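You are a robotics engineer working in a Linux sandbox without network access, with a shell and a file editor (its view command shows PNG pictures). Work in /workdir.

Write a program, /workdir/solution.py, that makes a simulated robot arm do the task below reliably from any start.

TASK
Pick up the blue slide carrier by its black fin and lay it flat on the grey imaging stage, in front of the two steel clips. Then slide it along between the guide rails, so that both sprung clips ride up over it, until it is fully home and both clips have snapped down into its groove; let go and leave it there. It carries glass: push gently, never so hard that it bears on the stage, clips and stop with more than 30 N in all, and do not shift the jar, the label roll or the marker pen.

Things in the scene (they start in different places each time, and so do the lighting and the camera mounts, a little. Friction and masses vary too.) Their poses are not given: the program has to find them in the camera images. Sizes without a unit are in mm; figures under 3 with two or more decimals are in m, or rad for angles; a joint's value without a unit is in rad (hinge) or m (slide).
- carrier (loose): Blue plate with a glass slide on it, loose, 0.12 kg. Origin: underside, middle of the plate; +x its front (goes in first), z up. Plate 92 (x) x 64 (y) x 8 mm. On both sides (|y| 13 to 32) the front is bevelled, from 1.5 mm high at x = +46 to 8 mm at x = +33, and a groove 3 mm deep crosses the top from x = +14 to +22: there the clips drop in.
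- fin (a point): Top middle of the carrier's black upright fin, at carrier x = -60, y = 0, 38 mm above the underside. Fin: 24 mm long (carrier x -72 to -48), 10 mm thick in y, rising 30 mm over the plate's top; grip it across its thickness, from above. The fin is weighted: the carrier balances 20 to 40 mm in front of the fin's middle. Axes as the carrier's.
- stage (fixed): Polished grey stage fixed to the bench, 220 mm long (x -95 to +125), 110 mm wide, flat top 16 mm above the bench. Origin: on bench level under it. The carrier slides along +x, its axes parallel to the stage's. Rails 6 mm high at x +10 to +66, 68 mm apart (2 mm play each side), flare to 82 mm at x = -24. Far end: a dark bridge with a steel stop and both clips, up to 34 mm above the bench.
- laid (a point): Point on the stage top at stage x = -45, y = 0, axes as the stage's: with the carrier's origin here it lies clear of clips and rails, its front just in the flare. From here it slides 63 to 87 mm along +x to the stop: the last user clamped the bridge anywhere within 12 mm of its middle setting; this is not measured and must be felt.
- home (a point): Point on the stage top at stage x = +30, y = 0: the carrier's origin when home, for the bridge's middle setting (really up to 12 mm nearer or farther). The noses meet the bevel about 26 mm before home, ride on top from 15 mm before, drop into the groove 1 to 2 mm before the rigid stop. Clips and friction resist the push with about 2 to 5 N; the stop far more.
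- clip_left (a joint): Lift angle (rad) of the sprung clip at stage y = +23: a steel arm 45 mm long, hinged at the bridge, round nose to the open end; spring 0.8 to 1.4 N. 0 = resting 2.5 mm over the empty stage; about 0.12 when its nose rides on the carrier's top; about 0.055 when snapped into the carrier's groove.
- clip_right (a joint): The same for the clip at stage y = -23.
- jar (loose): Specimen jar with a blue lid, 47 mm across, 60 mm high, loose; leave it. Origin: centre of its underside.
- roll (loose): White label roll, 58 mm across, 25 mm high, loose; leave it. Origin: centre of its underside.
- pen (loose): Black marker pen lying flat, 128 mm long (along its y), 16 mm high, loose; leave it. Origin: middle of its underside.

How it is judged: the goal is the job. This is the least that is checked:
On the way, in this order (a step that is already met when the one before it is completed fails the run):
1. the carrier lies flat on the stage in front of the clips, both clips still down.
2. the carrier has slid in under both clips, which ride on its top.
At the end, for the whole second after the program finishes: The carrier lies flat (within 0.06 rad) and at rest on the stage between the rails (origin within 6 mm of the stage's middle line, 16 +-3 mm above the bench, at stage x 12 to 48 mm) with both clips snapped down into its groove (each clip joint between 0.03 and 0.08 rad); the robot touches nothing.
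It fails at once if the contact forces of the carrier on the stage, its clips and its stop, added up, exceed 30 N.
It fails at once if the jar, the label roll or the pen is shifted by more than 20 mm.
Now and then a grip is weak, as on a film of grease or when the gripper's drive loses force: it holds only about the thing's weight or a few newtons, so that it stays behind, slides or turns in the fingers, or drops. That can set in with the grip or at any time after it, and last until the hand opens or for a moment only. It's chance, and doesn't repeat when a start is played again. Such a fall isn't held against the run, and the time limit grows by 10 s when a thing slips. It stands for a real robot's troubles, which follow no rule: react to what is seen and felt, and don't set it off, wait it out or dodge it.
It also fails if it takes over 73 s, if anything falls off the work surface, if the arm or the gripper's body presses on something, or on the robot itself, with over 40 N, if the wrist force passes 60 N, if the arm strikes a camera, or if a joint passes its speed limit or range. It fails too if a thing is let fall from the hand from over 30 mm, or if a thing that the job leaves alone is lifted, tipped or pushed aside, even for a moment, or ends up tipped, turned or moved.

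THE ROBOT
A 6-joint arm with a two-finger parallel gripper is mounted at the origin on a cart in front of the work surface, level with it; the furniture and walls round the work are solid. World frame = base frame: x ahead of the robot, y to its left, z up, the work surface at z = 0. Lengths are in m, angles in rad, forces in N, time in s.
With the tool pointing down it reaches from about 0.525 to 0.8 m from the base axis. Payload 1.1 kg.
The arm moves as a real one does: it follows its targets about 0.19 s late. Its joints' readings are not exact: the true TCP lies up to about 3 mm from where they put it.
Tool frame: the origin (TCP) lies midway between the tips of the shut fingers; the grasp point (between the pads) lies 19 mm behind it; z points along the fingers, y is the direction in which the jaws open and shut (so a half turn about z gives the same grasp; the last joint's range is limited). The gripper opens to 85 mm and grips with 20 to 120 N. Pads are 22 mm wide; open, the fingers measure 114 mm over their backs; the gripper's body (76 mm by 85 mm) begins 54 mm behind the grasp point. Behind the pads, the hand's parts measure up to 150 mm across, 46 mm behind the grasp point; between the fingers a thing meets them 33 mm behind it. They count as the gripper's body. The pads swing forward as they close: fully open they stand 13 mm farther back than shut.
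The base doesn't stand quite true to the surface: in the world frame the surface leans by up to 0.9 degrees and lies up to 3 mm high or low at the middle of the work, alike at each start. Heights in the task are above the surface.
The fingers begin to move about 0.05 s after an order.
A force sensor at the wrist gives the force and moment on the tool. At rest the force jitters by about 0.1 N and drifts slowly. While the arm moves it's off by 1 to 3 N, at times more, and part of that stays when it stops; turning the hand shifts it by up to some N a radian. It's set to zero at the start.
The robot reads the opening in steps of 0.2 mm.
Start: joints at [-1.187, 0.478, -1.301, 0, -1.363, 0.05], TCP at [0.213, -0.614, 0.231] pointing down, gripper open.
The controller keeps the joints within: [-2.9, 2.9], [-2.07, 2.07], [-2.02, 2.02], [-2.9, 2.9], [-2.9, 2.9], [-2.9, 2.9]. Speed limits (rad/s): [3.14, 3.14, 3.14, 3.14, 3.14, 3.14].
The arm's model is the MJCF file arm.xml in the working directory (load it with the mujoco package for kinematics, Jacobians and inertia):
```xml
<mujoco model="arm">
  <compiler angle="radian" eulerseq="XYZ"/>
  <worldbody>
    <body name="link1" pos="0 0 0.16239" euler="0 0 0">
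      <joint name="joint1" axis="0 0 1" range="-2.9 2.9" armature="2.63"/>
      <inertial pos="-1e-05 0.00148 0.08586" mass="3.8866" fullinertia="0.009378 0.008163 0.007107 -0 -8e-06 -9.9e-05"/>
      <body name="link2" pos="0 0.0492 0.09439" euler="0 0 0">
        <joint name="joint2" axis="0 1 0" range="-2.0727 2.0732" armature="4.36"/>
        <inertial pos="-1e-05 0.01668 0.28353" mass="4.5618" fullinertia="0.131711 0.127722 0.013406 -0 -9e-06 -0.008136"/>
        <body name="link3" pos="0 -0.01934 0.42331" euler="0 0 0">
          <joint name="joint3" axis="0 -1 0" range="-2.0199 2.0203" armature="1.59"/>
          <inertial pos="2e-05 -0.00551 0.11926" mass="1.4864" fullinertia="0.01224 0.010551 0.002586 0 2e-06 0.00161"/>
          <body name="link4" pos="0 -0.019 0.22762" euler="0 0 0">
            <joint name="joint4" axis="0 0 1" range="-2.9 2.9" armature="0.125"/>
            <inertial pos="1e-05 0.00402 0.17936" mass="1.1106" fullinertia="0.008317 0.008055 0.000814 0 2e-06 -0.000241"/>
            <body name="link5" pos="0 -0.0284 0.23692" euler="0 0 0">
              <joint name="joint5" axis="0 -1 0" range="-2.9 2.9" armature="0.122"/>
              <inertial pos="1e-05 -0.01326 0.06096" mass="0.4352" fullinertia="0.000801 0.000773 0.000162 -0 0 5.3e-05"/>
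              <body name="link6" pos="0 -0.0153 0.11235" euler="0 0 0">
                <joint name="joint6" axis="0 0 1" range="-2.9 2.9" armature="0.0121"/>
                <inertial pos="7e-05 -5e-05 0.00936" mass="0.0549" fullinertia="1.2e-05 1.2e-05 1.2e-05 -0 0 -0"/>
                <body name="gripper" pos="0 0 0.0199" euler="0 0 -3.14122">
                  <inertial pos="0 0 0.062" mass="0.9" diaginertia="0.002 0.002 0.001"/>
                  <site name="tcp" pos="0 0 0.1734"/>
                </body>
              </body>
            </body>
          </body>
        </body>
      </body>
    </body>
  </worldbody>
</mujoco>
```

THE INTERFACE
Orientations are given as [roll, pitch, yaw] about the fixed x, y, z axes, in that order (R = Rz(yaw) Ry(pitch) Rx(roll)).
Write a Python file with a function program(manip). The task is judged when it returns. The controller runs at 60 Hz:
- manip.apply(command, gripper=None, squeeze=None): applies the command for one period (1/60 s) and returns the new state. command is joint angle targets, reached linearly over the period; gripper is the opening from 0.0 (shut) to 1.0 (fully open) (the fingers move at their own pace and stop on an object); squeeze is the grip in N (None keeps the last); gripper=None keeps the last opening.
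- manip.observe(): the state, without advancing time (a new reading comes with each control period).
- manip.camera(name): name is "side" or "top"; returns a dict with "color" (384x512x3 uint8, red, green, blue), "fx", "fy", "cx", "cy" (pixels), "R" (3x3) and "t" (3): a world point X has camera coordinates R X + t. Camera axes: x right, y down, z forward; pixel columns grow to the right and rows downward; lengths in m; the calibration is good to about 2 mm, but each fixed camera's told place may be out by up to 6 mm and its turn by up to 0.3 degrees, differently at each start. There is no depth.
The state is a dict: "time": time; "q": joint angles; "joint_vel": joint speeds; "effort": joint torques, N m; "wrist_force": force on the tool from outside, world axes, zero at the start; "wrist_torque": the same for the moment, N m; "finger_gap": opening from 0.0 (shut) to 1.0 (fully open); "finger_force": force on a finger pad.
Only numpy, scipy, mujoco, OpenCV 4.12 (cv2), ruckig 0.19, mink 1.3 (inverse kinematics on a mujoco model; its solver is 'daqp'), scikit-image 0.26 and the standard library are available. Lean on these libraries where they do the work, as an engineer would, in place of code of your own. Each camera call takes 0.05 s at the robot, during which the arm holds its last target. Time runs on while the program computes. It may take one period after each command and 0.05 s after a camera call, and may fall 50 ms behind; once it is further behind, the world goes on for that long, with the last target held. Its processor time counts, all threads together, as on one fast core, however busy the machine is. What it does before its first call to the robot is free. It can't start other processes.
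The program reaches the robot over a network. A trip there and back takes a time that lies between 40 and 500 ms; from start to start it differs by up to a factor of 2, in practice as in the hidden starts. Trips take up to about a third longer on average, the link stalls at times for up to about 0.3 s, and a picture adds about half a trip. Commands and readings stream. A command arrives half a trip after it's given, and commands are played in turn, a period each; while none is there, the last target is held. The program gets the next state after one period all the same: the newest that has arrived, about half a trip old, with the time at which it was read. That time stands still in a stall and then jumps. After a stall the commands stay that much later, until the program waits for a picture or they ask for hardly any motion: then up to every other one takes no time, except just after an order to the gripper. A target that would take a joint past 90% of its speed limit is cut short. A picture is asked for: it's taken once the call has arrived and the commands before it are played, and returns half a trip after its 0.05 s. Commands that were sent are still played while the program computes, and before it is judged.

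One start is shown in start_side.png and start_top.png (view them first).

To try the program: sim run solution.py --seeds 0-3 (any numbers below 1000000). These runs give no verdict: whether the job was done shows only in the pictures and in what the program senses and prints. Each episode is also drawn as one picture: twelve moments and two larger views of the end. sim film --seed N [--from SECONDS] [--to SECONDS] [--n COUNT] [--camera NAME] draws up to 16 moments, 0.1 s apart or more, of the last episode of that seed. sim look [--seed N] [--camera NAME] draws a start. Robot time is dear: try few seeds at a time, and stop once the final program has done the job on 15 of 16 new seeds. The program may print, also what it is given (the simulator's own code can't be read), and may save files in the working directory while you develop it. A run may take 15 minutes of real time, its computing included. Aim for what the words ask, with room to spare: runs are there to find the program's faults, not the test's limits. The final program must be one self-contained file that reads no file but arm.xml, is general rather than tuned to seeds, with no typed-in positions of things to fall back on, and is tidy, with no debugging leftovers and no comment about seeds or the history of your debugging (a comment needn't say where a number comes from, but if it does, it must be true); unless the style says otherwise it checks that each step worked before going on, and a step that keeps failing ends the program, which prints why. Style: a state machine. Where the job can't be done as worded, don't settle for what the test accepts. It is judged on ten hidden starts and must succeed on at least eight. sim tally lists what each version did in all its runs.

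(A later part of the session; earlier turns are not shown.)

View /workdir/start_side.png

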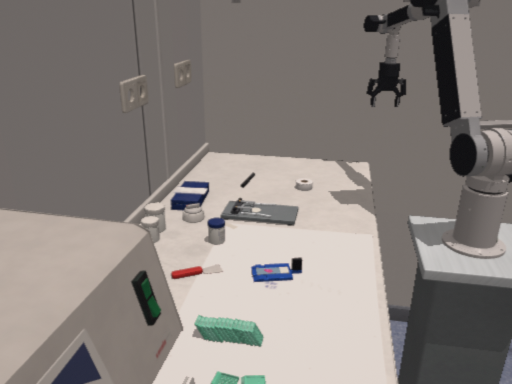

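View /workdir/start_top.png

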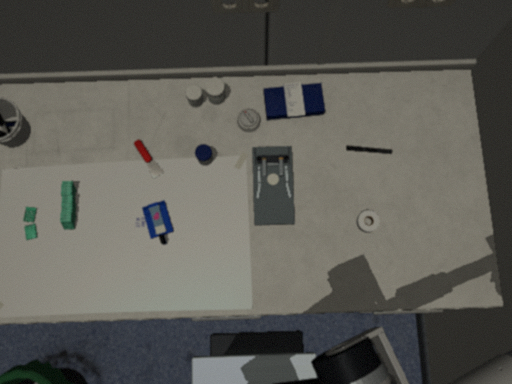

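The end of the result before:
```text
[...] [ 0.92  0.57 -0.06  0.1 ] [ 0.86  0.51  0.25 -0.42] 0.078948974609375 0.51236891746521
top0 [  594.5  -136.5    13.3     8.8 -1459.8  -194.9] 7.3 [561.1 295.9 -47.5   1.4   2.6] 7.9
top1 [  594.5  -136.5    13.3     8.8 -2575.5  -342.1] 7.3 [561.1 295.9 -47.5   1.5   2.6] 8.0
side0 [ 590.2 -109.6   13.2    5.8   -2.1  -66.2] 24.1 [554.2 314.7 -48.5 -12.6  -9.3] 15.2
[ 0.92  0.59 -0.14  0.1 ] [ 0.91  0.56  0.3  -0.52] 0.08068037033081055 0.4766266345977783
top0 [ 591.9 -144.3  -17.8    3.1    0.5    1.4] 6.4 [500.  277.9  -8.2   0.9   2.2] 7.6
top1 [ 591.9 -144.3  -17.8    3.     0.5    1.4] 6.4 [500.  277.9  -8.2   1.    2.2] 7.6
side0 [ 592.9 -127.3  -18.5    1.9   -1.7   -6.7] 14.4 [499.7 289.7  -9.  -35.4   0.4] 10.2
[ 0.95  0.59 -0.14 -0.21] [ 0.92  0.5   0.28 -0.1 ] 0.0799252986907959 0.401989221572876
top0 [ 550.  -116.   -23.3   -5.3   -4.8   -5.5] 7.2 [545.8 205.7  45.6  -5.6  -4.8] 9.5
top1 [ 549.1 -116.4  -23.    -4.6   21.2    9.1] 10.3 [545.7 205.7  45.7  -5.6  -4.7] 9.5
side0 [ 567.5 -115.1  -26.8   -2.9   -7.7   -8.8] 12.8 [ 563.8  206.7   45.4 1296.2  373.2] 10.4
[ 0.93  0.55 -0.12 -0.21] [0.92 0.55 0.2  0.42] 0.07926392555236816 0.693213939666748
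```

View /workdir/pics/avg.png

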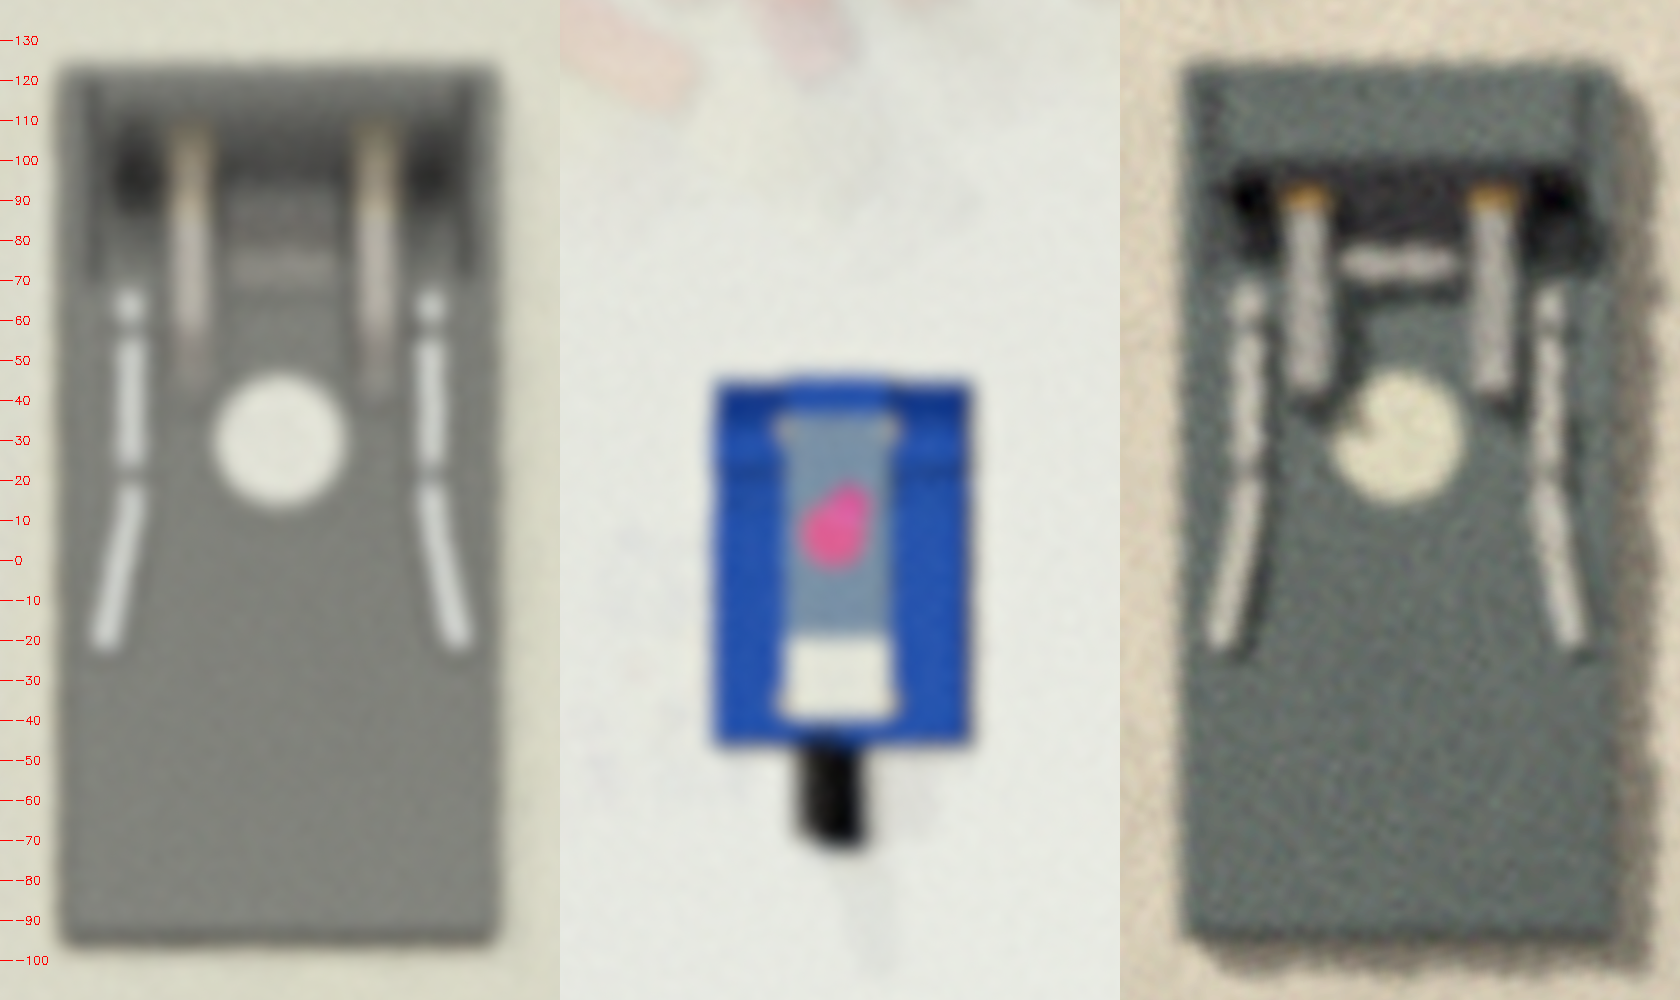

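```bash
cd /workdir; cat >> dev/vis.py <<'E'
def find(c,layers,shades,z,feat,half):
    res=.004; x0,x1,y0,y1=.30,.95,-.6,.6
    im=feat(rectify(c,np.eye(4),x0,x1,y0,y1,z,res).astype('f4'))
    best=(-1,)
    n=int(half/res)
    for yaw in np.radians(np.arange(-180,180,6)):
        t=np.full((2*n+1,)*2,shades[0],'f4'); T=pose(0,0,0,yaw)
        for L,s in zip(layers,shades[1:]):
            for p in L: cv2.fillConvexPoly(t,cv2.convexHull(np.round((n-xf(T,p)[:,1::-1]/res)*16).astype('i4')),s,shift=4)
        r=cv2.matchTemplate(im,cv2.GaussianBlur(t,(0,0),.8),cv2.TM_CCOEFF_NORMED)
        _,m,_,(j,i)=cv2.minMaxLoc(r)
        if m>best[0]: best=(m,x1-(i+n)*res,y1-(j+n)*res,yaw)
    return best
def both(c):
    s=find(c,stage_layers(),[1,.4,.4,1,1,.2,.7,.7],.016,lambda i:i.mean(2),.13)
    k=find(c,carrier_layers(),[0,1,1,.4,0,0,0],.008,lambda i:i[...,2]-(i[...,0]+i[...,1])/2,.08)
    uv,I=roi(c,pose(s[1],s[2],0,s[3]),stage_layers(),5)
    def f(p):
        T=pose(p[0]*MM,p[1]*MM,0,p[2]*.01);L=stage_layers(p[3])
        return resid(design(c,uv,T,[shadow(T,L[0],p[4:6]*.1)]+L),I).ravel()
    r=least_squares(f,[s[1]/MM,s[2]/MM,s[3]*100,0,.5,.5],loss='soft_l1',f_scale=6,xtol=1e-5,ftol=1e-4,max_nfev=25)
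    uv,I=roi(c,pose(k[1],k[2],0,k[3]),carrier_layers(),4)
    def f2(p):
        T=pose(p[0]*MM,p[1]*MM,0,p[2]*.01);L=carrier_layers()
        return resid(design(c,uv,T,[shadow(T,L[0]+L[-1],p[3:5]*.1)]+L),I).ravel()
    r2=least_squares(f2,[k[1]/MM,k[2]/MM,k[3]*100,.5,.5],loss='soft_l1',f_scale=6,xtol=1e-5,ftol=1e-4,max_nfev=25)
    return r.x[:3]*[MM,MM,.01],r2.x[:3]*[MM,MM,.01]
E
cat > dev/exp_tail.py <<'E'
import mujoco, pickle
M=mujoco.MjModel.from_xml_path("arm.xml"); D=mujoco.MjData(M)
def fk(q):
    D.qpos[:]=q; mujoco.mj_kinematics(M,D); T=np.eye(4); T[:3,:3]=D.site_xmat[0].reshape(3,3); T[:3,3]=D.site_xpos[0]; return T
def ik(p,q):
    R=pose(0,0,0,p[3],np.pi)[:3,:3]; q=q.copy(); J=np.zeros((6,6))
    for _ in range(3):
        T=fk(q); mujoco.mj_comPos(M,D); mujoco.mj_jacSite(M,D,J[:3],J[3:],0)
        q+=np.linalg.solve(J,np.r_[p[:3]-T[:3,3],Rotation.from_matrix(R@T[:3,:3].T).as_rotvec()])
    return q
def program(m):
    log=[];pics={};S={}
    s=m.observe(); S['q']=np.array(s['q']); T=fk(S['q']); S['p']=np.r_[T[:3,3],np.arctan2(-T[1,0],-T[0,0])]; print(T.round(3),S['p'])
    def step(p,tag,**k):
        S['p']=np.array(p,float); S['q']=ik(S['p'],S['q']); s=m.apply(S['q'],**k); log.append((tag,S['p'].copy(),S['q'].copy(),s,fk(s['q']))); return s
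    def move(p,t,tag,**k):
        p0=S['p'].copy(); n=int(t*60)
        for i in range(1,n+1):
            u=i/n; s=step(p0+(np.array(p)-p0)*(10*u**3-15*u**4+6*u**5),tag,**k)
        return s
    def hold(t,tag,**k): return move(S['p'],t,tag,**k)
    def snap(n): pics[n]=(m.camera("top"),m.camera("side"),fk(m.observe()['q']))
    def at(o,x,y,z,dy=0): return np.r_[xf(pose(o[0],o[1],0,o[2]),[x,y,z]),o[2]+dy]
    try:
        snap("start"); st,ca=both(pics["start"][0]); print(st,ca)
        move([.55,-.2,.15,0],1.8,"go",gripper=.5)
        move(at(ca,-.06,0,.08),1.8,"go"); hold(.5,"h")
        move(at(ca,-.06,0,.018),1.2,"down"); hold(.6,"h"); snap("pre")
        hold(1.2,"close",gripper=0,squeeze=50); snap("grip")
        move(at(ca,-.06,0,.05),1,"lift"); hold(1,"h"); snap("lift")
        move(at(st,-.135,0,.05),2.5,"carry"); hold(1,"h"); snap("hover")
        move(at(st,-.135,0,.05,.9),1.2,"turn"); hold(1,"h"); snap("turn")
        move(at(st,-.135,0,.05),1.2,"turn"); hold(1,"h")
        move(at(st,-.135,0,.043),.7,"d"); s=hold(1,"h"); f0=s['wrist_force']
        for i in range(400):
            s=step(S['p']-[0,0,.003/60,0],"touch")
            if s['wrist_force'][2]-f0[2]>5: break
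        hold(1,"h"); snap("touch")
        for i in range(60): step(S['p']+[0,0,.002/60,0],"up")
        s=hold(1,"h"); f0=s['wrist_force']
        d=np.array([np.cos(st[2]),np.sin(st[2]),0,0])
        for i in range(60*16):
            s=step(S['p']+d*.008/60,"slide")
            if np.linalg.norm(s['wrist_force']-f0)>9: break
        hold(1,"h"); snap("end")
        hold(1,"open",gripper=.4); move(S['p']+[0,0,.08,0],1,"up"); move(S['p']+[0,-.2,0,0],1.5,"away"); hold(.5,"h"); snap("fin")
    finally:
        pickle.dump((log,pics,st,ca),open("/workdir/data/e.pkl","wb"))
E
cat dev/vis.py dev/exp_tail.py > dev/exp.py; sim run dev/exp.py --seeds 3
cat > dev/pl.py <<'E'
import pickle,numpy as np,cv2,sys
log,pics,st,ca=pickle.load(open("data/e.pkl","rb"))
np.set_printoptions(suppress=True,linewidth=200,precision=2)
prev=None
for i,(tag,p,q,s,T) in enumerate(log):
    c,sn=np.cos(p[3]),np.sin(p[3]);R=np.array([[c,sn,0],[-sn,c,0],[0,0,1]])
    last=i+1==len(log) or log[i+1][0]!=tag
    if last or i%(12 if tag in("touch","slide","close","up") else 30)==0:
        from scipy.spatial.transform import Rotation as Ro
        e=Ro.from_matrix(R@T[:3,:3]@np.diag([-1,1,-1])).as_rotvec()*1000
        print(f"{s['time']:6.2f} {tag:6s}",(p[:3]*1000).round(1),"err",R@(T[:3,3]-p[:3])*1000,e.round(0),"F",R@s['wrist_force'],"M",(R@s['wrist_torque']*1000).round(0),round(s['finger_gap']*85,1),round(s['finger_force'],1))
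rows=[]
for n,(t,s,T) in pics.items():
    r=[]
    for c in(t,s):
        P=np.array(c['R'])@(T[:3,3] if n not in("start","fin") else [st[0],st[1],0])+c['t'];u=int(c['fx']*P[0]/P[2]+c['cx']);v=int(c['fy']*P[1]/P[2]+c['cy'])
        im=cv2.resize(c['color'][v-60:v+30,u-55:u+45,::-1],None,fx=4,fy=4,interpolation=cv2.INTER_CUBIC); 
        if c is t: im=cv2.convertScaleAbs(im,alpha=1.7)
        cv2.putText(im,n,(5,20),0,.7,(0,0,255));r.append(im)
    rows.append(np.vstack(r))
rows=rows[1:]
cv2.imwrite("pics/e.png",np.vstack([np.hstack(rows[:4]),np.hstack(rows[4:8])]))
E
python3 dev/pl.py
```

View /workdir/pics/e.png

```text
seed 3: ran (39.46 s, 0.36 s of it while the program computed)
  peaks (forces smoothed over 0.04 s; joint_speed as a share of its limit): {'wrist_N': 16.3, 'joint_speed': 0.85}
  printed:
    [[ 0.325 -0.946  0.01   0.216]
     [-0.946 -0.325  0.005 -0.613]
     [-0.002 -0.011 -1.     0.23 ]
     [ 0.     0.     0.     1.   ]] [ 0.216138   -0.6126875   0.23013111  1.90215557]
    [ 0.55811121 -0.1485838   0.04086807] [0.51987453 0.24746737 0.22823117]
seed 3 drawn, picture: /workdir/pics/film_13_3.png
1 run
  0.57 go     [ 216.1 -612.7  230.1] err [-0.01  0.15  0.02] [-11.  -2.   0.] F [0.02 0.2  0.03] M [15.  1.  4.] 85.0 0.0
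  1.07 go     [ 265.  -552.3  218.4] err [-45.81  40.75   8.97] [ -1.   0. 213.] F [-0.23  0.4  -0.72] M [39. 45.  3.] 42.6 0.0
  1.57 go     [ 423.2 -356.7  180.4] err [-129.42  -24.51   20.41] [ -1.  -2. 471.] F [-1.98 -0.82  0.72] M [-1. 19.  4.] 42.6 0.0
  2.08 go     [ 539.9 -212.5  152.4] err [-45.99 -50.96  10.78] [  5.  -3. 256.] F [-1.58  0.73  0.35] M [ 38. -28.   3.] 42.6 0.0
  2.57 go     [ 548.7 -193.7  149. ] err [-0.19 -6.18  1.17] [ 3. -0.  5.] F [-0.42 -0.39 -0.31] M [ 8. -9.  8.] 42.6 0.0
  3.07 go     [522.2 -63.7 128. ] err [ 11.54 -85.82  13.64] [ -1.   0. -30.] F [-1.34 -2.7   0.87] M [-57.  -7.  15.] 42.6 0.0
  3.58 go     [478.8 148.7  93.7] err [   4.25 -130.58   21.03] [  1.  -0. 163.] F [-1.51  0.54  0.77] M [ 8. -6.  6.] 42.6 0.0
  4.08 go     [461.5 233.5  80.1] err [ -0.76 -60.09   9.66] [  2.   1. 429.] F [-0.59 -0.49 -0.41] M [24.  3. -7.] 42.6 0.0
  4.16 go     [461.4 233.9  80. ] err [ -0.72 -43.42   7.03] [  2.   1. 461.] F [ 1.14 -0.16 -0.63] M [19. -5.  2.] 42.6 0.0
  4.58 h      [461.4 233.9  80. ] err [ 0.03 -6.05  0.98] [  0.   0. 534.] F [-0.17 -0.05  0.05] M [ 5. -0. -4.] 42.6 0.0
  4.65 h      [461.4 233.9  80. ] err [ 0.08 -4.29  0.67] [ -0.   0. 538.] F [-0.05 -0.24  0.1 ] M [13. 11.  1.] 42.6 0.0
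  5.07 down   [461.4 233.9  65.7] err [ 0.24 -0.63 13.92] [ -0.  -0. 545.] F [ 0.09 -0.77  0.  ] M [-5.  0. -2.] 42.6 0.0
  5.57 down   [461.4 233.9  23.5] err [ 0.35 -0.01 33.08] [ -0.  -0. 546.] F [ 0.55 -0.53  0.27] M [-8.  5.  6.] 42.6 0.0
  5.86 down   [461.4 233.9  18. ] err [ 0.05 -0.05 16.11] [ -0.   1. 546.] F [-0.3  -0.38 -0.19] M [-13.  -1.   7.] 42.6 0.0
  6.07 h      [461.4 233.9  18. ] err [ 0.02 -0.04  6.29] [ -0.   0. 546.] F [-0.37 -0.59 -0.03] M [1. 6. 8.] 42.6 0.0
  6.45 h      [461.4 233.9  18. ] err [0.12 0.01 1.02] [ -0.  -0. 546.] F [-0.21 -0.44  0.05] M [-5.  4.  8.] 42.6 0.0
  6.86 close  [461.4 233.9  18. ] err [0.03 0.01 0.24] [ -0.  -0. 546.] F [-0.15 -0.18  0.05] M [-10.  -4.   4.] 42.6 0.0
  7.07 close  [461.4 233.9  18. ] err [ 0.29 -0.87  0.32] [ -3.   0. 548.] F [-3.81 -3.49  4.19] M [-1121.   689.  -645.] 14.7 36.0
  7.27 close  [461.4 233.9  18. ] err [0.46 0.11 0.39] [ -1.  -1. 547.] F [-0.56 -0.03  6.55] M [ 31. 161.   6.] 8.5 52.1
  7.46 close  [461.4 233.9  18. ] err [0.47 0.11 0.4 ] [ -0.  -1. 547.] F [-0.76 -0.09  6.4 ] M [ 34. 164.   6.] 8.5 52.1
  7.66 close  [461.4 233.9  18. ] err [0.47 0.12 0.39] [ -0.  -1. 547.] F [-0.62 -0.11  6.51] M [ 41. 162.  14.] 8.5 52.1
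  7.86 close  [461.4 233.9  18. ] err [0.47 0.12 0.39] [ -0.  -1. 547.] F [-0.69 -0.02  6.56] M [ 35. 161.  -0.] 8.5 52.1
  7.94 close  [461.4 233.9  18. ] err [0.46 0.11 0.39] [ -0.  -1. 547.] F [-0.8  -0.17  6.6 ] M [ 33. 160.   4.] 8.5 52.1
  8.74 lift   [461.4 233.9  29.1] err [  0.41   0.11 -10.63] [ -0.  -1. 547.] F [ 0.3  -0.26  1.94] M [-24. -22.   5.] 8.5 51.6
  9.23 lift   [461.4 233.9  49.8] err [ -0.39   0.28 -15.7 ] [  1.   1. 545.] F [-0.05 -0.06 -2.05] M [-21.  32.  -4.] 8.5 51.1
  9.32 lift   [461.4 233.9  50. ] err [ -0.06   0.14 -11.85] [  0.  -0. 546.] F [-0.57 -1.07 -1.72] M [-39.  44.  -1.] 8.5 51.1
  9.73 h      [461.4 233.9  50. ] err [-0.05  0.11 -1.74] [  0.   0. 546.] F [-0.12 -0.58 -1.6 ] M [-33.  38.   0.] 8.5 51.1
 10.23 h      [461.4 233.9  50. ] err [-0.03  0.   -0.15] [  0.   0. 546.] F [-0.21 -0.56 -1.77] M [-32.  41.  -9.] 8.5 51.1
 10.32 h      [461.4 233.9  50. ] err [-0.02 -0.   -0.1 ] [  0.   0. 546.] F [-0.35 -0.31 -1.83] M [-30.  38.   3.] 8.5 51.1
 11.03 carry  [460.1 220.1  50. ] err [ 4.53 12.81  0.26] [  0.  -1. 551.] F [-0.34 -0.21 -1.78] M [-31.  51.  -1.] 8.5 51.1
 11.53 carry  [451.4 132.4  50. ] err [20.06 68.95  0.11] [  0.  -0. 545.] F [-0.57  0.93 -1.48] M [ 2. 32.  1.] 8.5 51.1
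 12.03 carry  [437.6  -8.   50. ] err [34.07 97.53  7.16] [ -1. -19. 398.] F [ 0.62 -0.46 -2.72] M [ 2. 77.  8.] 8.5 51.2
 12.54 carry  [ 426.5 -120.5   50. ] err [49.15 41.81 25.43] [-16. -67.  97.] F [ 0.6  -1.47 -0.89] M [-47. 107.  -9.] 8.5 51.1
 12.99 carry  [ 423.2 -154.    50. ] err [26.87  3.66 16.  ] [-14. -42.   6.] F [ 0.16 -0.49 -1.5 ] M [-13. 109.  -2.] 8.5 51.1
 13.12 carry  [ 423.2 -154.1   50. ] err [23.14 -2.51 13.99] [-13. -37.   2.] F [-0.59 -0.83 -1.83] M [-27. 105.   6.] 8.5 51.1
 13.54 h      [ 423.2 -154.1   50. ] err [20.77 -6.34 12.67] [-11. -34.   0.] F [-0.35 -0.44 -2.02] M [-0. 79.  6.] 8.5 51.1
 14.04 h      [ 423.2 -154.1   50. ] err [20.95 -6.76 12.82] [-11. -34.  -0.] F [-0.13 -0.46 -1.76] M [ 4. 86.  6.] 8.5 51.1
 14.12 h      [ 423.2 -154.1   50. ] err [20.96 -6.78 12.83] [-11. -34.  -0.] F [-0.15 -0.27 -1.71] M [-3. 81. -1.] 8.5 51.1
 14.87 turn   [ 423.2 -154.1   50. ] err [ 19.07 -11.06  12.85] [ -15.  -33. -168.] F [-0.82 -0.58 -1.56] M [10. 75.  3.] 8.5 51.0
 15.37 turn   [ 423.2 -154.1   50. ] err [  9.22 -20.04  12.86] [ -31.  -19. -273.] F [ 0.83 -0.41 -1.46] M [53. 59.  0.] 8.5 51.1
 15.65 turn   [ 423.2 -154.1   50. ] err [  7.55 -20.73  12.86] [-34. -13. -75.] F [ 0.75 -0.68 -1.12] M [24. 53.  6.] 8.5 51.0
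 15.86 h      [ 423.2 -154.1   50. ] err [  7.54 -20.74  12.87] [-34. -12. -11.] F [-0.33 -0.04 -1.94] M [25. 67. -4.] 8.5 51.0
 16.37 h      [ 423.2 -154.1   50. ] err [  7.53 -20.73  12.87] [-34. -12.   0.] F [-0.18 -0.14 -1.62] M [14. 66.  3.] 8.5 51.1
 16.64 h      [ 423.2 -154.1   50. ] err [  7.61 -20.7   12.85] [-34. -12.   0.] F [-0.22  0.02 -1.47] M [24. 58. -6.] 8.5 51.1
 17.16 turn   [ 423.2 -154.1   50. ] err [  8.44 -20.38  12.85] [-34. -13.  40.] F [-0.14 -0.2  -1.76] M [12. 59.  3.] 8.5 51.1
 17.66 turn   [ 423.2 -154.1   50. ] err [ 18.13 -12.56  12.85] [-25. -26. 332.] F [-0.01 -1.24 -1.68] M [ 1. 67.  1.] 8.5 51.2
 18.15 turn   [ 423.2 -154.1   50. ] err [20.97 -6.78 12.83] [-12. -34.  76.] F [ 0.28 -1.47 -1.47] M [-14.  84.  -5.] 8.5 51.2
 18.17 h      [ 423.2 -154.1   50. ] err [20.96 -6.78 12.83] [-12. -34.  66.] F [ 0.28 -1.57 -1.57] M [-1. 86. -1.] 8.5 51.2
 18.67 h      [ 423.2 -154.1   50. ] err [20.97 -6.75 12.83] [-11. -34.   0.] F [ 0.05 -0.42 -1.68] M [ 7. 91. -7.] 8.5 51.1
 19.14 h      [ 423.2 -154.1   50. ] err [20.96 -6.85 12.84] [-11. -34.  -0.] F [-0.08 -0.58 -1.94] M [10. 83.  6.] 8.5 51.1
 19.16 d      [ 423.2 -154.1   50. ] err [20.94 -6.85 12.83] [-11. -34.  -0.] F [-0.03 -0.5  -1.88] M [-0. 72.  4.] 8.5 51.1
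 19.67 d      [ 423.2 -154.1   43.8] err [21.59 -7.12 17.12] [-12. -35.   0.] F [-0.13 -0.39 -1.5 ] M [-1. 93.  7.] 8.5 51.1
 19.85 d      [ 423.2 -154.1   43. ] err [22.62 -7.43 15.47] [-12. -37.   0.] F [ 0.16 -0.78 -1.73] M [ 1. 89. 11.] 8.5 51.1
 20.17 h      [ 423.2 -154.1   43. ] err [23.31 -7.67 14.13] [-12. -38.   0.] F [-0.17 -0.35 -1.43] M [ 5. 85.  0.] 8.5 51.1
 20.66 h      [ 423.2 -154.1   43. ] err [23.39 -7.69 14.11] [-13. -38.   0.] F [-0.36 -0.48 -1.61] M [ 8. 93. -0.] 8.5 51.1
 20.85 h      [ 423.2 -154.1   43. ] err [23.39 -7.7  14.12] [-13. -38.   0.] F [-0.25 -0.4  -1.47] M [10. 84.  5.] 8.5 51.1
 20.96 touch  [ 423.2 -154.1   42.6] err [23.38 -7.69 14.45] [-13. -38.   0.] F [-0.34 -0.38 -1.43] M [10. 89.  1.] 8.5 51.1
 21.17 touch  [ 423.2 -154.1   42. ] err [23.48 -7.73 14.83] [-13. -38.   0.] F [-0.13 -0.41 -1.42] M [ 6. 89. 12.] 8.5 51.1
 21.37 touch  [ 423.2 -154.1   41.4] err [23.65 -7.77 14.92] [-13. -38.   0.] F [-0.23 -0.27 -1.48] M [ -1. 101.   9.] 8.5 51.1
 21.57 touch  [ 423.2 -154.1   40.8] err [23.84 -7.84 15.02] [-13. -39.   0.] F [-0.23 -0.5  -1.37] M [ 2. 90.  5.] 8.5 51.1
 21.76 touch  [ 423.2 -154.1   40.2] err [24.03 -7.91 15.14] [-13. -39.   0.] F [-0.07 -0.42 -1.39] M [12. 83. -9.] 8.5 51.1
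 21.96 touch  [ 423.2 -154.1   39.6] err [24.24 -7.97 15.23] [-13. -39.   0.] F [-0.31 -0.46 -1.59] M [  0. 101.  -4.] 8.5 51.1
 22.16 touch  [ 423.2 -154.1   39. ] err [24.43 -8.05 15.33] [-13. -40.   0.] F [-0.21 -0.54 -1.79] M [ 1. 82.  6.] 8.5 51.1
 22.36 touch  [ 423.2 -154.1   38.4] err [24.63 -8.1  15.43] [-13. -40.   0.] F [-0.44 -0.23 -1.4 ] M [  7.  94. -11.] 8.5 51.1
 22.57 touch  [ 423.2 -154.1   37.8] err [24.83 -8.17 15.5 ] [-13. -40.   0.] F [-0.25 -0.43 -1.33] M [  8. 101.  -1.] 8.5 51.1
 22.77 touch  [ 423.2 -154.1   37.2] err [25.03 -8.24 15.58] [-13. -40.   0.] F [-0.02 -0.36 -1.62] M [ 3. 95.  6.] 8.5 51.1
 22.97 touch  [ 423.2 -154.1   36.6] err [25.22 -8.31 15.68] [-13. -41.   0.] F [-0.02 -0.51 -1.4 ] M [-1. 89.  9.] 8.5 51.1
 23.17 touch  [ 423.2 -154.1   36. ] err [25.41 -8.37 15.77] [-14. -41.   0.] F [-0.01 -0.41 -1.52] M [10. 92. -7.] 8.5 51.1
 23.37 touch  [ 423.2 -154.1   35.4] err [25.61 -8.43 15.85] [-14. -41.   0.] F [ 0.12 -0.56 -1.36] M [ 5. 95.  7.] 8.5 51.1
 23.57 touch  [ 423.2 -154.1   34.8] err [25.8  -8.49 15.93] [-14. -42.   0.] F [ 0.1  -0.27 -1.55] M [ 4. 96.  3.] 8.5 51.1
 23.77 touch  [ 423.2 -154.1   34.2] err [25.99 -8.54 16.01] [-14. -42.   0.] F [-0.18 -0.51 -1.62] M [16. 89.  9.] 8.5 51.1
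 23.97 touch  [ 423.2 -154.1   33.6] err [26.18 -8.58 16.1 ] [-14. -42.  -0.] F [-0.03 -0.41 -1.44] M [ 9. 79.  6.] 8.5 51.1
 24.16 touch  [ 423.2 -154.1   33. ] err [26.36 -8.65 16.21] [-14. -42.  -0.] F [-0.12 -0.59 -1.7 ] M [ 4. 80. -2.] 8.5 51.1
 24.36 touch  [ 423.2 -154.1   32.4] err [26.55 -8.71 16.3 ] [-14. -43.   0.] F [-0.22 -0.5  -1.67] M [12. 87. -0.] 8.5 51.1
 24.57 touch  [ 423.2 -154.1   31.8] err [26.74 -8.78 16.35] [-14. -43.  -0.] F [-0.28 -0.29 -1.4 ] M [10. 96.  1.] 8.5 51.1
 24.76 touch  [ 423.2 -154.1   31.2] err [26.91 -8.83 16.45] [-14. -43.  -0.] F [-0.28 -0.62 -1.42] M [ 9. 87. -4.] 8.5 51.1
 24.97 touch  [ 423.2 -154.1   30.6] err [27.1  -8.9  16.51] [-14. -43.   0.] F [-0.16 -0.23 -1.55] M [ 1. 90. -0.] 8.5 51.1
 25.16 touch  [ 423.2 -154.1   30. ] err [27.29 -8.96 16.62] [-14. -44.   0.] F [-0.18 -0.32 -1.74] M [ 4. 96.  6.] 8.5 51.1
 25.36 touch  [ 423.2 -154.1   29.4] err [27.47 -9.02 16.7 ] [-14. -44.   0.] F [ 0.06 -0.39 -1.46] M [17. 87. 11.] 8.5 51.1
 25.57 touch  [ 423.2 -154.1   28.8] err [27.65 -9.08 16.74] [-15. -44.   0.] F [-0.15 -0.22 -1.44] M [  9. 102.   0.] 8.5 51.1
 25.77 touch  [ 423.2 -154.1   28.2] err [27.84 -9.15 16.83] [-15. -44.   0.] F [ 0.   -0.39 -1.35] M [ 6. 97.  5.] 8.5 51.1
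 25.97 touch  [ 423.2 -154.1   27.6] err [28.02 -9.21 16.9 ] [-15. -45.   0.] F [ 0.06 -0.45 -1.7 ] M [17. 97.  1.] 8.5 51.1
 26.17 touch  [ 423.2 -154.1   27. ] err [28.2  -9.24 16.97] [-15. -45.   0.] F [ 0.07 -0.3  -1.42] M [ 6. 95.  1.] 8.5 51.1
 26.37 touch  [ 423.2 -154.1   26.4] err [28.39 -9.3  17.06] [-15. -45.  -0.] F [-0.11 -0.48 -1.71] M [11. 97. -1.] 8.5 51.1
 26.56 touch  [ 423.2 -154.1   25.8] err [28.54 -9.37 17.13] [-15. -45.  -0.] F [-0.35 -0.36 -1.55] M [10. 86.  1.] 8.5 51.1
 26.76 touch  [ 423.2 -154.1   25.2] err [28.71 -9.42 17.21] [-15. -46.   0.] F [-0.05 -0.41 -1.7 ] M [ 4. 98.  4.] 8.5 51.1
 26.96 touch  [ 423.2 -154.1   24.6] err [28.89 -9.48 17.29] [-15. -46.   0.] F [-0.09 -0.55 -1.58] M [ 7. 95.  1.] 8.5 51.1
 27.16 touch  [ 423.2 -154.1   24. ] err [29.07 -9.55 17.36] [-15. -46.  -0.] F [-0.3  -0.66 -1.61] M [ 2. 93.  9.] 8.5 51.1
 27.37 touch  [ 423.2 -154.1   23.4] err [29.25 -9.6  17.4 ] [-15. -46.   0.] F [-0.01 -0.56 -1.33] M [ 5. 93.  4.] 8.5 51.1
 27.51 touch  [ 423.2 -154.1   23. ] err [29.36 -9.64 17.47] [-15. -47.   0.] F [-0.14 -0.34 -1.64] M [16. 95.  1.] 8.5 51.1
 27.66 h      [ 423.2 -154.1   23. ] err [29.49 -9.69 17.08] [-15. -47.   0.] F [-0.26 -0.7  -1.55] M [ 1. 94. -0.] 8.5 51.1
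 28.17 h      [ 423.2 -154.1   23. ] err [29.59 -9.69 16.83] [-15. -47.  -0.] F [-0.2  -0.57 -1.63] M [ 9. 95. -3.] 8.5 51.1
 28.52 h      [ 423.2 -154.1   23. ] err [29.58 -9.7  16.81] [-15. -47.  -0.] F [-0.18 -0.62 -1.5 ] M [ 9. 91. 11.] 8.5 51.1
 28.86 up     [ 423.2 -154.1   23.1] err [29.58 -9.7  16.71] [-15. -47.  -0.] F [-0.22 -0.74 -1.55] M [19. 94. -2.] 8.5 51.1
 29.06 up     [ 423.2 -154.1   23.5] err [29.59 -9.69 16.31] [-15. -47.  -0.] F [-0.26 -0.5  -1.81] M [ 7. 93.  7.] 8.5 51.1
 29.26 up     [ 423.2 -154.1   23.9] err [29.59 -9.69 15.91] [-15. -47.  -0.] F [-0.11 -0.63 -1.54] M [  6. 100.  -4.] 8.5 51.1
 29.47 up     [ 423.2 -154.1   24.3] err [29.33 -9.64 15.88] [-15. -46.  -0.] F [-0.22 -0.58 -1.63] M [ 14. 106.  -0.] 8.5 51.1
 29.67 up     [ 423.2 -154.1   24.7] err [29.25 -9.59 16.09] [-15. -46.  -0.] F [ 0.1  -0.52 -1.68] M [14. 91.  4.] 8.5 51.1
 29.81 up     [ 423.2 -154.1   25. ] err [29.18 -9.56 16.09] [-15. -46.  -0.] F [-0.09 -0.6  -1.65] M [12. 92.  1.] 8.5 51.1
 29.97 h      [ 423.2 -154.1   25. ] err [29.09 -9.53 16.35] [-15. -46.  -0.] F [ 0.   -0.63 -1.22] M [12. 89. -2.] 8.5 51.1
 30.47 h      [ 423.2 -154.1   25. ] err [29.   -9.5  16.55] [-15. -46.  -0.] F [-0.09 -0.63 -1.46] M [14. 98.  2.] 8.5 51.1
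 30.82 h      [ 423.2 -154.1   25. ] err [29.01 -9.5  16.57] [-15. -46.  -0.] F [ 0.11 -0.48 -1.66] M [ 4. 94.  1.] 8.5 51.1
 30.87 slide  [ 423.6 -154.1   25. ] err [28.61 -9.5  16.57] [-15. -46.  -0.] F [-0.06 -0.44 -1.61] M [ 4. 97. -4.] 8.5 51.1
 31.06 slide  [ 425.2 -154.    25. ] err [26.99 -9.5  16.57] [-15. -46.  -0.] F [ 0.24 -0.62 -1.39] M [ 2. 96. -3.] 8.5 51.1
 31.27 slide  [ 426.8 -154.    25. ] err [24.92 -9.22 15.94] [-14. -44.  -1.] F [-0.06 -0.34 -1.59] M [ 7. 98.  9.] 8.5 51.1
 31.47 slide  [ 428.4 -153.9   25. ] err [22.55 -8.21 14.22] [-13. -40.  -0.] F [ 0.05 -0.43 -1.72] M [ 5. 88.  3.] 8.5 51.1
 31.66 slide  [ 430.  -153.8   25. ] err [20.28 -7.35 12.8 ] [-12. -36.  -0.] F [-0.1  -0.36 -1.19] M [ 0. 86.  5.] 8.5 51.1
 31.87 slide  [ 431.6 -153.8   25. ] err [17.93 -6.53 11.37] [-10. -32.  -0.] F [-0.11 -0.61 -1.85] M [-4. 78. 16.] 8.5 51.1
 32.07 slide  [ 433.2 -153.7   25. ] err [15.72 -5.81 10.11] [ -9. -29.   0.] F [ 0.07 -0.27 -0.34] M [  7. -41.  19.] 8.5 51.3
 32.27 slide  [ 434.8 -153.6   25. ] err [13.63 -5.13  8.98] [ -8. -26.   0.] F [ 0.13 -0.13  1.41] M [   4. -221.   50.] 8.5 51.6
 32.45 slide  [ 436.3 -153.6   25. ] err [12.03 -5.01  8.41] [ -9. -23.   2.] F [-0.96  0.19  7.52] M [  85. -239.   30.] 8.5 52.3
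 32.46 h      [ 436.3 -153.6   25. ] err [12.01 -5.01  8.4 ] [ -9. -23.   2.] F [-1.26  0.37  7.8 ] M [  86. -223.   44.] 8.5 52.4
 32.97 h      [ 436.3 -153.6   25. ] err [12.01 -5.07  8.29] [-10. -19.   4.] F [-2.94  0.92 15.81] M [243.   1.  36.] 8.5 53.5
 33.44 h      [ 436.3 -153.6   25. ] err [12.03 -5.06  8.3 ] [-10. -19.   4.] F [-3.11  0.99 15.85] M [231.  -5.  28.] 8.5 53.5
 33.80 open   [ 436.3 -153.6   25. ] err [12.02 -5.07  8.29] [-10. -19.   4.] F [-2.95  0.94 16.03] M [240.  -6.  30.] 8.5 53.5
 34.30 open   [ 436.3 -153.6   25. ] err [10.03 -3.37  5.49] [ -6. -15.   1.] F [ 0.15 -0.7   0.1 ] M [-19.   9.   8.] 34.1 0.0
 34.77 open   [ 436.3 -153.6   25. ] err [ 9.98 -3.28  5.38] [ -5. -15.   0.] F [ 0.1  -0.52 -0.16] M [ 3.  7. -1.] 34.1 0.0
 34.80 up     [ 436.3 -153.6   25. ] err [ 9.98 -3.28  5.36] [ -5. -15.   0.] F [-0.22 -0.39 -0.05] M [-6. 15. 11.] 34.1 0.0
 35.00 up     [ 436.3 -153.6   30.7] err [ 9.98 -3.29 -0.36] [ -5. -15.   0.] F [ 0.16 -0.35  0.09] M [-13.   5.   5.] 34.1 0.0
 35.19 up     [ 436.3 -153.6   52.7] err [  8.49  -2.74 -19.27] [ -4. -12.   0.] F [-0.54 -0.76 -0.86] M [-6.  7.  6.] 34.1 0.0
 35.39 up     [ 436.3 -153.6   81.9] err [  3.25  -1.03 -32.92] [-2. -5.  0.] F [0.24 0.01 0.05] M [-4.  3. 14.] 34.1 0.0
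 35.59 up     [ 436.3 -153.6  101.3] err [ -0.34   0.17 -27.19] [0. 0. 0.] F [-0.47 -0.57  0.45] M [-4. -6.  3.] 34.1 0.0
 35.78 up     [ 436.3 -153.6  105. ] err [ 0.16  0.06 -9.42] [-0. -1. -0.] F [ 0.15 -1.07  0.47] M [-2.  0.  8.] 34.1 0.0
 35.79 away   [ 436.3 -153.6  105. ] err [ 0.19  0.05 -8.79] [-0. -1. -0.] F [ 0.77 -0.94  0.43] M [ 6.  3. -2.] 34.1 0.0
 36.29 away   [ 436.3 -198.9  105. ] err [ 1.61 35.53  0.21] [ 1. -1.  0.] F [0.19 0.41 0.7 ] M [26. 11. -4.] 34.1 0.0
 36.79 away   [ 436.3 -314.8  105. ] err [ 2.68 57.25  0.12] [-1.  0. -0.] F [-0.48 -0.59 -0.28] M [-9. -8. -6.] 34.1 0.0
 37.27 away   [ 436.3 -353.6  105. ] err [ 0.13  9.13 -0.13] [-1.  1. -1.] F [ 0.22 -0.43  0.13] M [-38.   0.   8.] 34.1 0.0
 37.30 h      [ 436.3 -353.6  105. ] err [ 0.11  7.43 -0.14] [-1.  1. -1.] F [ 0.22 -0.    0.37] M [-34.   7.  -1.] 34.1 0.0
 37.77 h      [ 436.3 -353.6  105. ] err [0.25 0.56 0.09] [ 0. -0.  0.] F [-0.1  -0.36  0.1 ] M [-7. -7. -6.] 34.1 0.0
```

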